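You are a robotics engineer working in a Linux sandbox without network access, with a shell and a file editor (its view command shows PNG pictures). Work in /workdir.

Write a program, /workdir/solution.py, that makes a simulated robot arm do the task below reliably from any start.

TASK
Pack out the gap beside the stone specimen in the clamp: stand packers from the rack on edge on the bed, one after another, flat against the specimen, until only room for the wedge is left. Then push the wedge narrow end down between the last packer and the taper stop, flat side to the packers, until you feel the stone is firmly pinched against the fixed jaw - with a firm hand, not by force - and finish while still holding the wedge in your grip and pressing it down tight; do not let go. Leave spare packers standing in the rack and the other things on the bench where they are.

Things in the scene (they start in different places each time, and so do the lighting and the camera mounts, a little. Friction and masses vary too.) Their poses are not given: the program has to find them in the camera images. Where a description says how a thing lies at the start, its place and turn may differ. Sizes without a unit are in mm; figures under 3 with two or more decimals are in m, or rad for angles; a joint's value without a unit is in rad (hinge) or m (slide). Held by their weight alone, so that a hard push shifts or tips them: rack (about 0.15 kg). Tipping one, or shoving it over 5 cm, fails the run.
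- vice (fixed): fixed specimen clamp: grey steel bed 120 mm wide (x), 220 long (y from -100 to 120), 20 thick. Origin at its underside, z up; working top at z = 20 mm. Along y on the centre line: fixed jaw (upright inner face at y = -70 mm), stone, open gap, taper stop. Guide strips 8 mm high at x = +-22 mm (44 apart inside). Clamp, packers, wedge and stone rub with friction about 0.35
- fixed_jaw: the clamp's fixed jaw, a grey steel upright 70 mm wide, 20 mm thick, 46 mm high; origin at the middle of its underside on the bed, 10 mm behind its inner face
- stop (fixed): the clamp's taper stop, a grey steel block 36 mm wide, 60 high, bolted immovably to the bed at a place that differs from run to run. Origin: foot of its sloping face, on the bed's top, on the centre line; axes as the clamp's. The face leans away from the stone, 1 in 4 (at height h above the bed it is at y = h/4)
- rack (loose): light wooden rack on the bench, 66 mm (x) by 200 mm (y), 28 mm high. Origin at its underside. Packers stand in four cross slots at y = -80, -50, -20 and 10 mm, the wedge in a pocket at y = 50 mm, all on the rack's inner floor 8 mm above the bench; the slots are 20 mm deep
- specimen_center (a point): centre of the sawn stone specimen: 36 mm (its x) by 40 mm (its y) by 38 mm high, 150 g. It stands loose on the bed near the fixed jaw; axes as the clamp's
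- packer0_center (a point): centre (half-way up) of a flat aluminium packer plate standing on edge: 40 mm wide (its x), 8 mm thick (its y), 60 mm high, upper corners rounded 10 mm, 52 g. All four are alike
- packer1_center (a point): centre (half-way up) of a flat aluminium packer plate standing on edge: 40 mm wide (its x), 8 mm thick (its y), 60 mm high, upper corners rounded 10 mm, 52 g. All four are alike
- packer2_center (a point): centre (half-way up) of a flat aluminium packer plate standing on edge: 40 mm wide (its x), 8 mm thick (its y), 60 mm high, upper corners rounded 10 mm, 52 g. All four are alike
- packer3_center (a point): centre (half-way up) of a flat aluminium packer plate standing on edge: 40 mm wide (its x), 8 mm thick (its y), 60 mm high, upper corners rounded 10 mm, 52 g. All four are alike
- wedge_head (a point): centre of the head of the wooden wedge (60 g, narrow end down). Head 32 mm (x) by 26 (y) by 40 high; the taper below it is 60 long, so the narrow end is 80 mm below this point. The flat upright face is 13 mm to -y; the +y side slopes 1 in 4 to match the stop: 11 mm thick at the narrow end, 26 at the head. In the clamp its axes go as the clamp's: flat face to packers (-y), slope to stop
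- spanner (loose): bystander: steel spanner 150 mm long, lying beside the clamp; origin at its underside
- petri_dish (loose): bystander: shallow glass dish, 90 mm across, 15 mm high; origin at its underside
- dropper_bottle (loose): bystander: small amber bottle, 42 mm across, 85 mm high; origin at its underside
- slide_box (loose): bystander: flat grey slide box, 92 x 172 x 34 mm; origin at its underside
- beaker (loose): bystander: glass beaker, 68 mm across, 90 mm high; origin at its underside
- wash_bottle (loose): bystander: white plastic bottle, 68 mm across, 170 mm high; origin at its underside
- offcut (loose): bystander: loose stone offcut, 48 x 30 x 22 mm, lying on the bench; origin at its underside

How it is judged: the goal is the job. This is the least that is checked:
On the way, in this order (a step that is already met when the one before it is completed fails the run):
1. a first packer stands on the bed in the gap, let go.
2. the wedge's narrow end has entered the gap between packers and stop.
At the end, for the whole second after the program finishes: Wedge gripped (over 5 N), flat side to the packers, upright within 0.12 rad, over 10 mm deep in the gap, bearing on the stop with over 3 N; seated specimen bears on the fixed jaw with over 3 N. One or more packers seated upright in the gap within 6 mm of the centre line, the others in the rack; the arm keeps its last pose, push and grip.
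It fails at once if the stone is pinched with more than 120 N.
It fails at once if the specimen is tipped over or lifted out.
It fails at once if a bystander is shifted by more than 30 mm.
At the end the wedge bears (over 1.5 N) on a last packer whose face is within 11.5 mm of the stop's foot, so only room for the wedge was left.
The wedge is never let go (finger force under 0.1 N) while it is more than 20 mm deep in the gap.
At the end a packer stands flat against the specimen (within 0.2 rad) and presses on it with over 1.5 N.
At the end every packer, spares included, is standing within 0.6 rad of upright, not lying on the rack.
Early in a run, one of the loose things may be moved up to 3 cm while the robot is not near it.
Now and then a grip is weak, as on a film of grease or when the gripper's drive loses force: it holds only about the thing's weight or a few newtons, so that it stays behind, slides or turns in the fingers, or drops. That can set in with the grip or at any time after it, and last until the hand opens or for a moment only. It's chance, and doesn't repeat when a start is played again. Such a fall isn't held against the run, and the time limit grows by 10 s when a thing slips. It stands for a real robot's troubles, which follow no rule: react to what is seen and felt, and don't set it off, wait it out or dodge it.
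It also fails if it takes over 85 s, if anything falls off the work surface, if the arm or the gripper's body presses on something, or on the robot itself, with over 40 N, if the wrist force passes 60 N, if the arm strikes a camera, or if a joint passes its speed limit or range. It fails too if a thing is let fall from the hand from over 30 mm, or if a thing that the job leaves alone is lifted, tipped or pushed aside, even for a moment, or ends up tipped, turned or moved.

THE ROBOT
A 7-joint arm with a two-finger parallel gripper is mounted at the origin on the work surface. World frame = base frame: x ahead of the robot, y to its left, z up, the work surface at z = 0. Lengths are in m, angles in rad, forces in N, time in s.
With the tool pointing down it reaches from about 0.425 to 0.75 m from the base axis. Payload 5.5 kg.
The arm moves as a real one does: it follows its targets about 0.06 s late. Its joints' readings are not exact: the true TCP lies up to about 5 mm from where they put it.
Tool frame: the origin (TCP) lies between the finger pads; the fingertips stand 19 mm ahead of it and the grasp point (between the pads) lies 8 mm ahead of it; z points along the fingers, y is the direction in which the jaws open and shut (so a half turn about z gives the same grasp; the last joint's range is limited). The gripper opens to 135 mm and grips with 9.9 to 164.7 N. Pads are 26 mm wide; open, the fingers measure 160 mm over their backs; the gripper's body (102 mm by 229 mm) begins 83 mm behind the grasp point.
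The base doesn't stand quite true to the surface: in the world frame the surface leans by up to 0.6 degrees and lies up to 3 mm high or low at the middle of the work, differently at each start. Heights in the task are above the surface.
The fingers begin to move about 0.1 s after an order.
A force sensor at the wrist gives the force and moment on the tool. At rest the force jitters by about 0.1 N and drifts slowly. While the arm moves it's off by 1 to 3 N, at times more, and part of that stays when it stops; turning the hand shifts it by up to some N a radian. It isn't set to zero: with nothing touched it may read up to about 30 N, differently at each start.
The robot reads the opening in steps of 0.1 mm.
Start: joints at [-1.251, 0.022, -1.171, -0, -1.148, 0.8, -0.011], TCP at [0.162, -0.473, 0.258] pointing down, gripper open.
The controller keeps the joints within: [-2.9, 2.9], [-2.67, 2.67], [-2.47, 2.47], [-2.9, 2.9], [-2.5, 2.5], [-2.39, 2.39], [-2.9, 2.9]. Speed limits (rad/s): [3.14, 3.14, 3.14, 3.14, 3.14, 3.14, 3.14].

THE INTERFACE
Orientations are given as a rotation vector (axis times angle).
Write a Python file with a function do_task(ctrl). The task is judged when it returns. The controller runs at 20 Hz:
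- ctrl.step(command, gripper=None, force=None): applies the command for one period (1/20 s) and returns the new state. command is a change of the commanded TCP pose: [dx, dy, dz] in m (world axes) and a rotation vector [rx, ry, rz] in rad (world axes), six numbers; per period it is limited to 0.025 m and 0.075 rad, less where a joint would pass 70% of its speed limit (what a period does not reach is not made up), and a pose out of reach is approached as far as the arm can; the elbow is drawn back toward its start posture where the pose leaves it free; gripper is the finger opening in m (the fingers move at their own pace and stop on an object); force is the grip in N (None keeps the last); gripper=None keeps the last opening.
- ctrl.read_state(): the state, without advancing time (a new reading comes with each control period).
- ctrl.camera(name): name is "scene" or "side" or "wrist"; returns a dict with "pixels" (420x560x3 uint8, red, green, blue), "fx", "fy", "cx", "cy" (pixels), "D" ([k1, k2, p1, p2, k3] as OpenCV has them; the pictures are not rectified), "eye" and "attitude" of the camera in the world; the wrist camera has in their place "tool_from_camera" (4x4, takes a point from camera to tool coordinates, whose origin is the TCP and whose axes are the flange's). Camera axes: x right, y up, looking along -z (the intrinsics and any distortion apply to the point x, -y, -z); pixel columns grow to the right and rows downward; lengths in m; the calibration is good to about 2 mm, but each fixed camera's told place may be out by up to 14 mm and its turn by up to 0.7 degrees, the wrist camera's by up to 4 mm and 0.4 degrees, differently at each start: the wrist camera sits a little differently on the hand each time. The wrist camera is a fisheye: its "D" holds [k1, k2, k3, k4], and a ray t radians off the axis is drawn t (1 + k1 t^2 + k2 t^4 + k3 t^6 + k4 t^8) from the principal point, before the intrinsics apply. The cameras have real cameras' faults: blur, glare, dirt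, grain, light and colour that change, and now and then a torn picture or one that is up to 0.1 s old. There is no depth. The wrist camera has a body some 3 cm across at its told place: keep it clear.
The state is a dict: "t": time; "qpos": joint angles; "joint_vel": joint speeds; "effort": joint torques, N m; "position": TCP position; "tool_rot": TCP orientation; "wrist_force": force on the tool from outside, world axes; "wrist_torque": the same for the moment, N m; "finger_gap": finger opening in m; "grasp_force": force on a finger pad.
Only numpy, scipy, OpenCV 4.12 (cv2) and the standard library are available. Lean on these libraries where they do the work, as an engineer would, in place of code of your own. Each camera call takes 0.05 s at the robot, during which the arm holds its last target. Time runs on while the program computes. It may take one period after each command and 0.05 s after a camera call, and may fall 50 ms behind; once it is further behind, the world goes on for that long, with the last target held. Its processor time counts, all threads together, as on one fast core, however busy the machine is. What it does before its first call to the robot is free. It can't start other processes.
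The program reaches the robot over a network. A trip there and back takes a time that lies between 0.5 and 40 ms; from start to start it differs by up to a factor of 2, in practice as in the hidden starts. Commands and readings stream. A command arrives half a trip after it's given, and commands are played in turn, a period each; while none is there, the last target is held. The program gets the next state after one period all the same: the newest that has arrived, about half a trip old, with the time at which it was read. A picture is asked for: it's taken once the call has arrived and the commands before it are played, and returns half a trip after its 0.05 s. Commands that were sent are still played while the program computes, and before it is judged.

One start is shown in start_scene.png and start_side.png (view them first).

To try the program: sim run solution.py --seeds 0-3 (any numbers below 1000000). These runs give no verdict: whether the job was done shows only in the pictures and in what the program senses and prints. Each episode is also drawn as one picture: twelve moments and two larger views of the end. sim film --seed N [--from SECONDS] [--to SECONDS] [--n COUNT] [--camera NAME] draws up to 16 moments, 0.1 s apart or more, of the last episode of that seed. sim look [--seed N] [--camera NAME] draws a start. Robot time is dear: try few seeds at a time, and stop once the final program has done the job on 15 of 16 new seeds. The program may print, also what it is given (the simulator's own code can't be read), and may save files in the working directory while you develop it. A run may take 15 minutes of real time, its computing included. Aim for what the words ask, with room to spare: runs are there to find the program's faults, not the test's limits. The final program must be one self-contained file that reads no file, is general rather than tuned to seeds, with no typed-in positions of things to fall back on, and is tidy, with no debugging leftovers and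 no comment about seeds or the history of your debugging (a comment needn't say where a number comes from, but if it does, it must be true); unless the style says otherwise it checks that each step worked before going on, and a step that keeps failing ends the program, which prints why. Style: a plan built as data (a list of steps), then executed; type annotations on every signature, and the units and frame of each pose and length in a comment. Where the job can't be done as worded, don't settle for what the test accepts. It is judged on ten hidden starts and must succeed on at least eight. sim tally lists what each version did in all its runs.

```bash
cd /workdir; ls -la; sim --help; nproc; python3 -V
```

View /workdir/start_scene.png

View /workdir/start_side.png

```text
total 1116
drwxr-xr-x  3 agent agent   4096 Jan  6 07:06 .
drwxr-xr-x 23 root  root    4096 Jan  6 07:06 ..
drwxr-xr-x  2 agent agent   4096 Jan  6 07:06 pics
-rw-r--r--  1 agent agent 485101 Jan  1  1970 start_scene.png
-rw-r--r--  1 agent agent 639485 Jan  1  1970 start_side.png
usage: sim [-h] {run,look,film,tally} ...

positional arguments:
  {run,look,film,tally}

options:
  -h, --help            show this help message and exit
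4
Python 3.13.15
```

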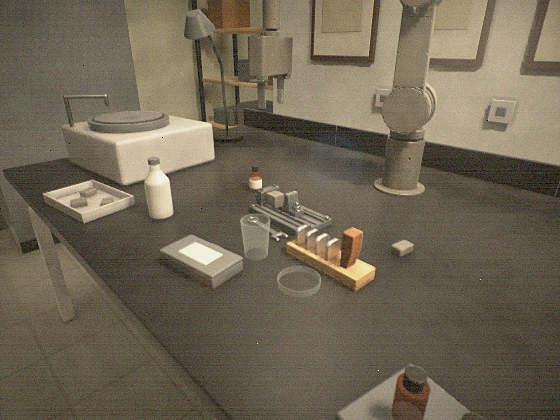

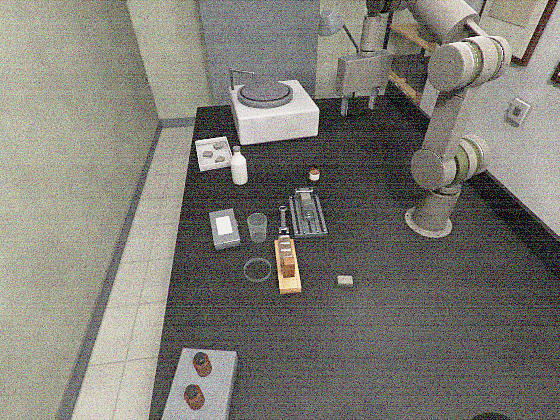

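```bash
cd /workdir; for c in run look film tally; do sim $c --help; done; ls pics; for s in 1 2 3 4 5 6; do sim look --seed $s; done; ls pics; pip list 2>/dev/null
```

```text
usage: sim run [-h] [--seeds SEEDS] [--film] program

positional arguments:
  program

options:
  -h, --help     show this help message and exit
  --seeds SEEDS
  --film
usage: sim look [-h] [--seed SEED] [--camera CAMERA]

options:
  -h, --help       show this help message and exit
  --seed SEED
  --camera CAMERA
usage: sim film [-h] [--seed SEED] [--from START] [--to STOP] [--n N]
                [--camera CAMERA]

options:
  -h, --help       show this help message and exit
  --seed SEED
  --from START
  --to STOP
  --n N
  --camera CAMERA
usage: sim tally [-h] [program]

positional arguments:
  program

options:
  -h, --help  show this help message and exit
picture: /workdir/pics/look_1.png
picture: /workdir/pics/look_2.png
picture: /workdir/pics/look_3.png
picture: /workdir/pics/look_4.png
picture: /workdir/pics/look_5.png
picture: /workdir/pics/look_6.png
look_1.png
look_2.png
look_3.png
look_4.png
look_5.png
look_6.png
```

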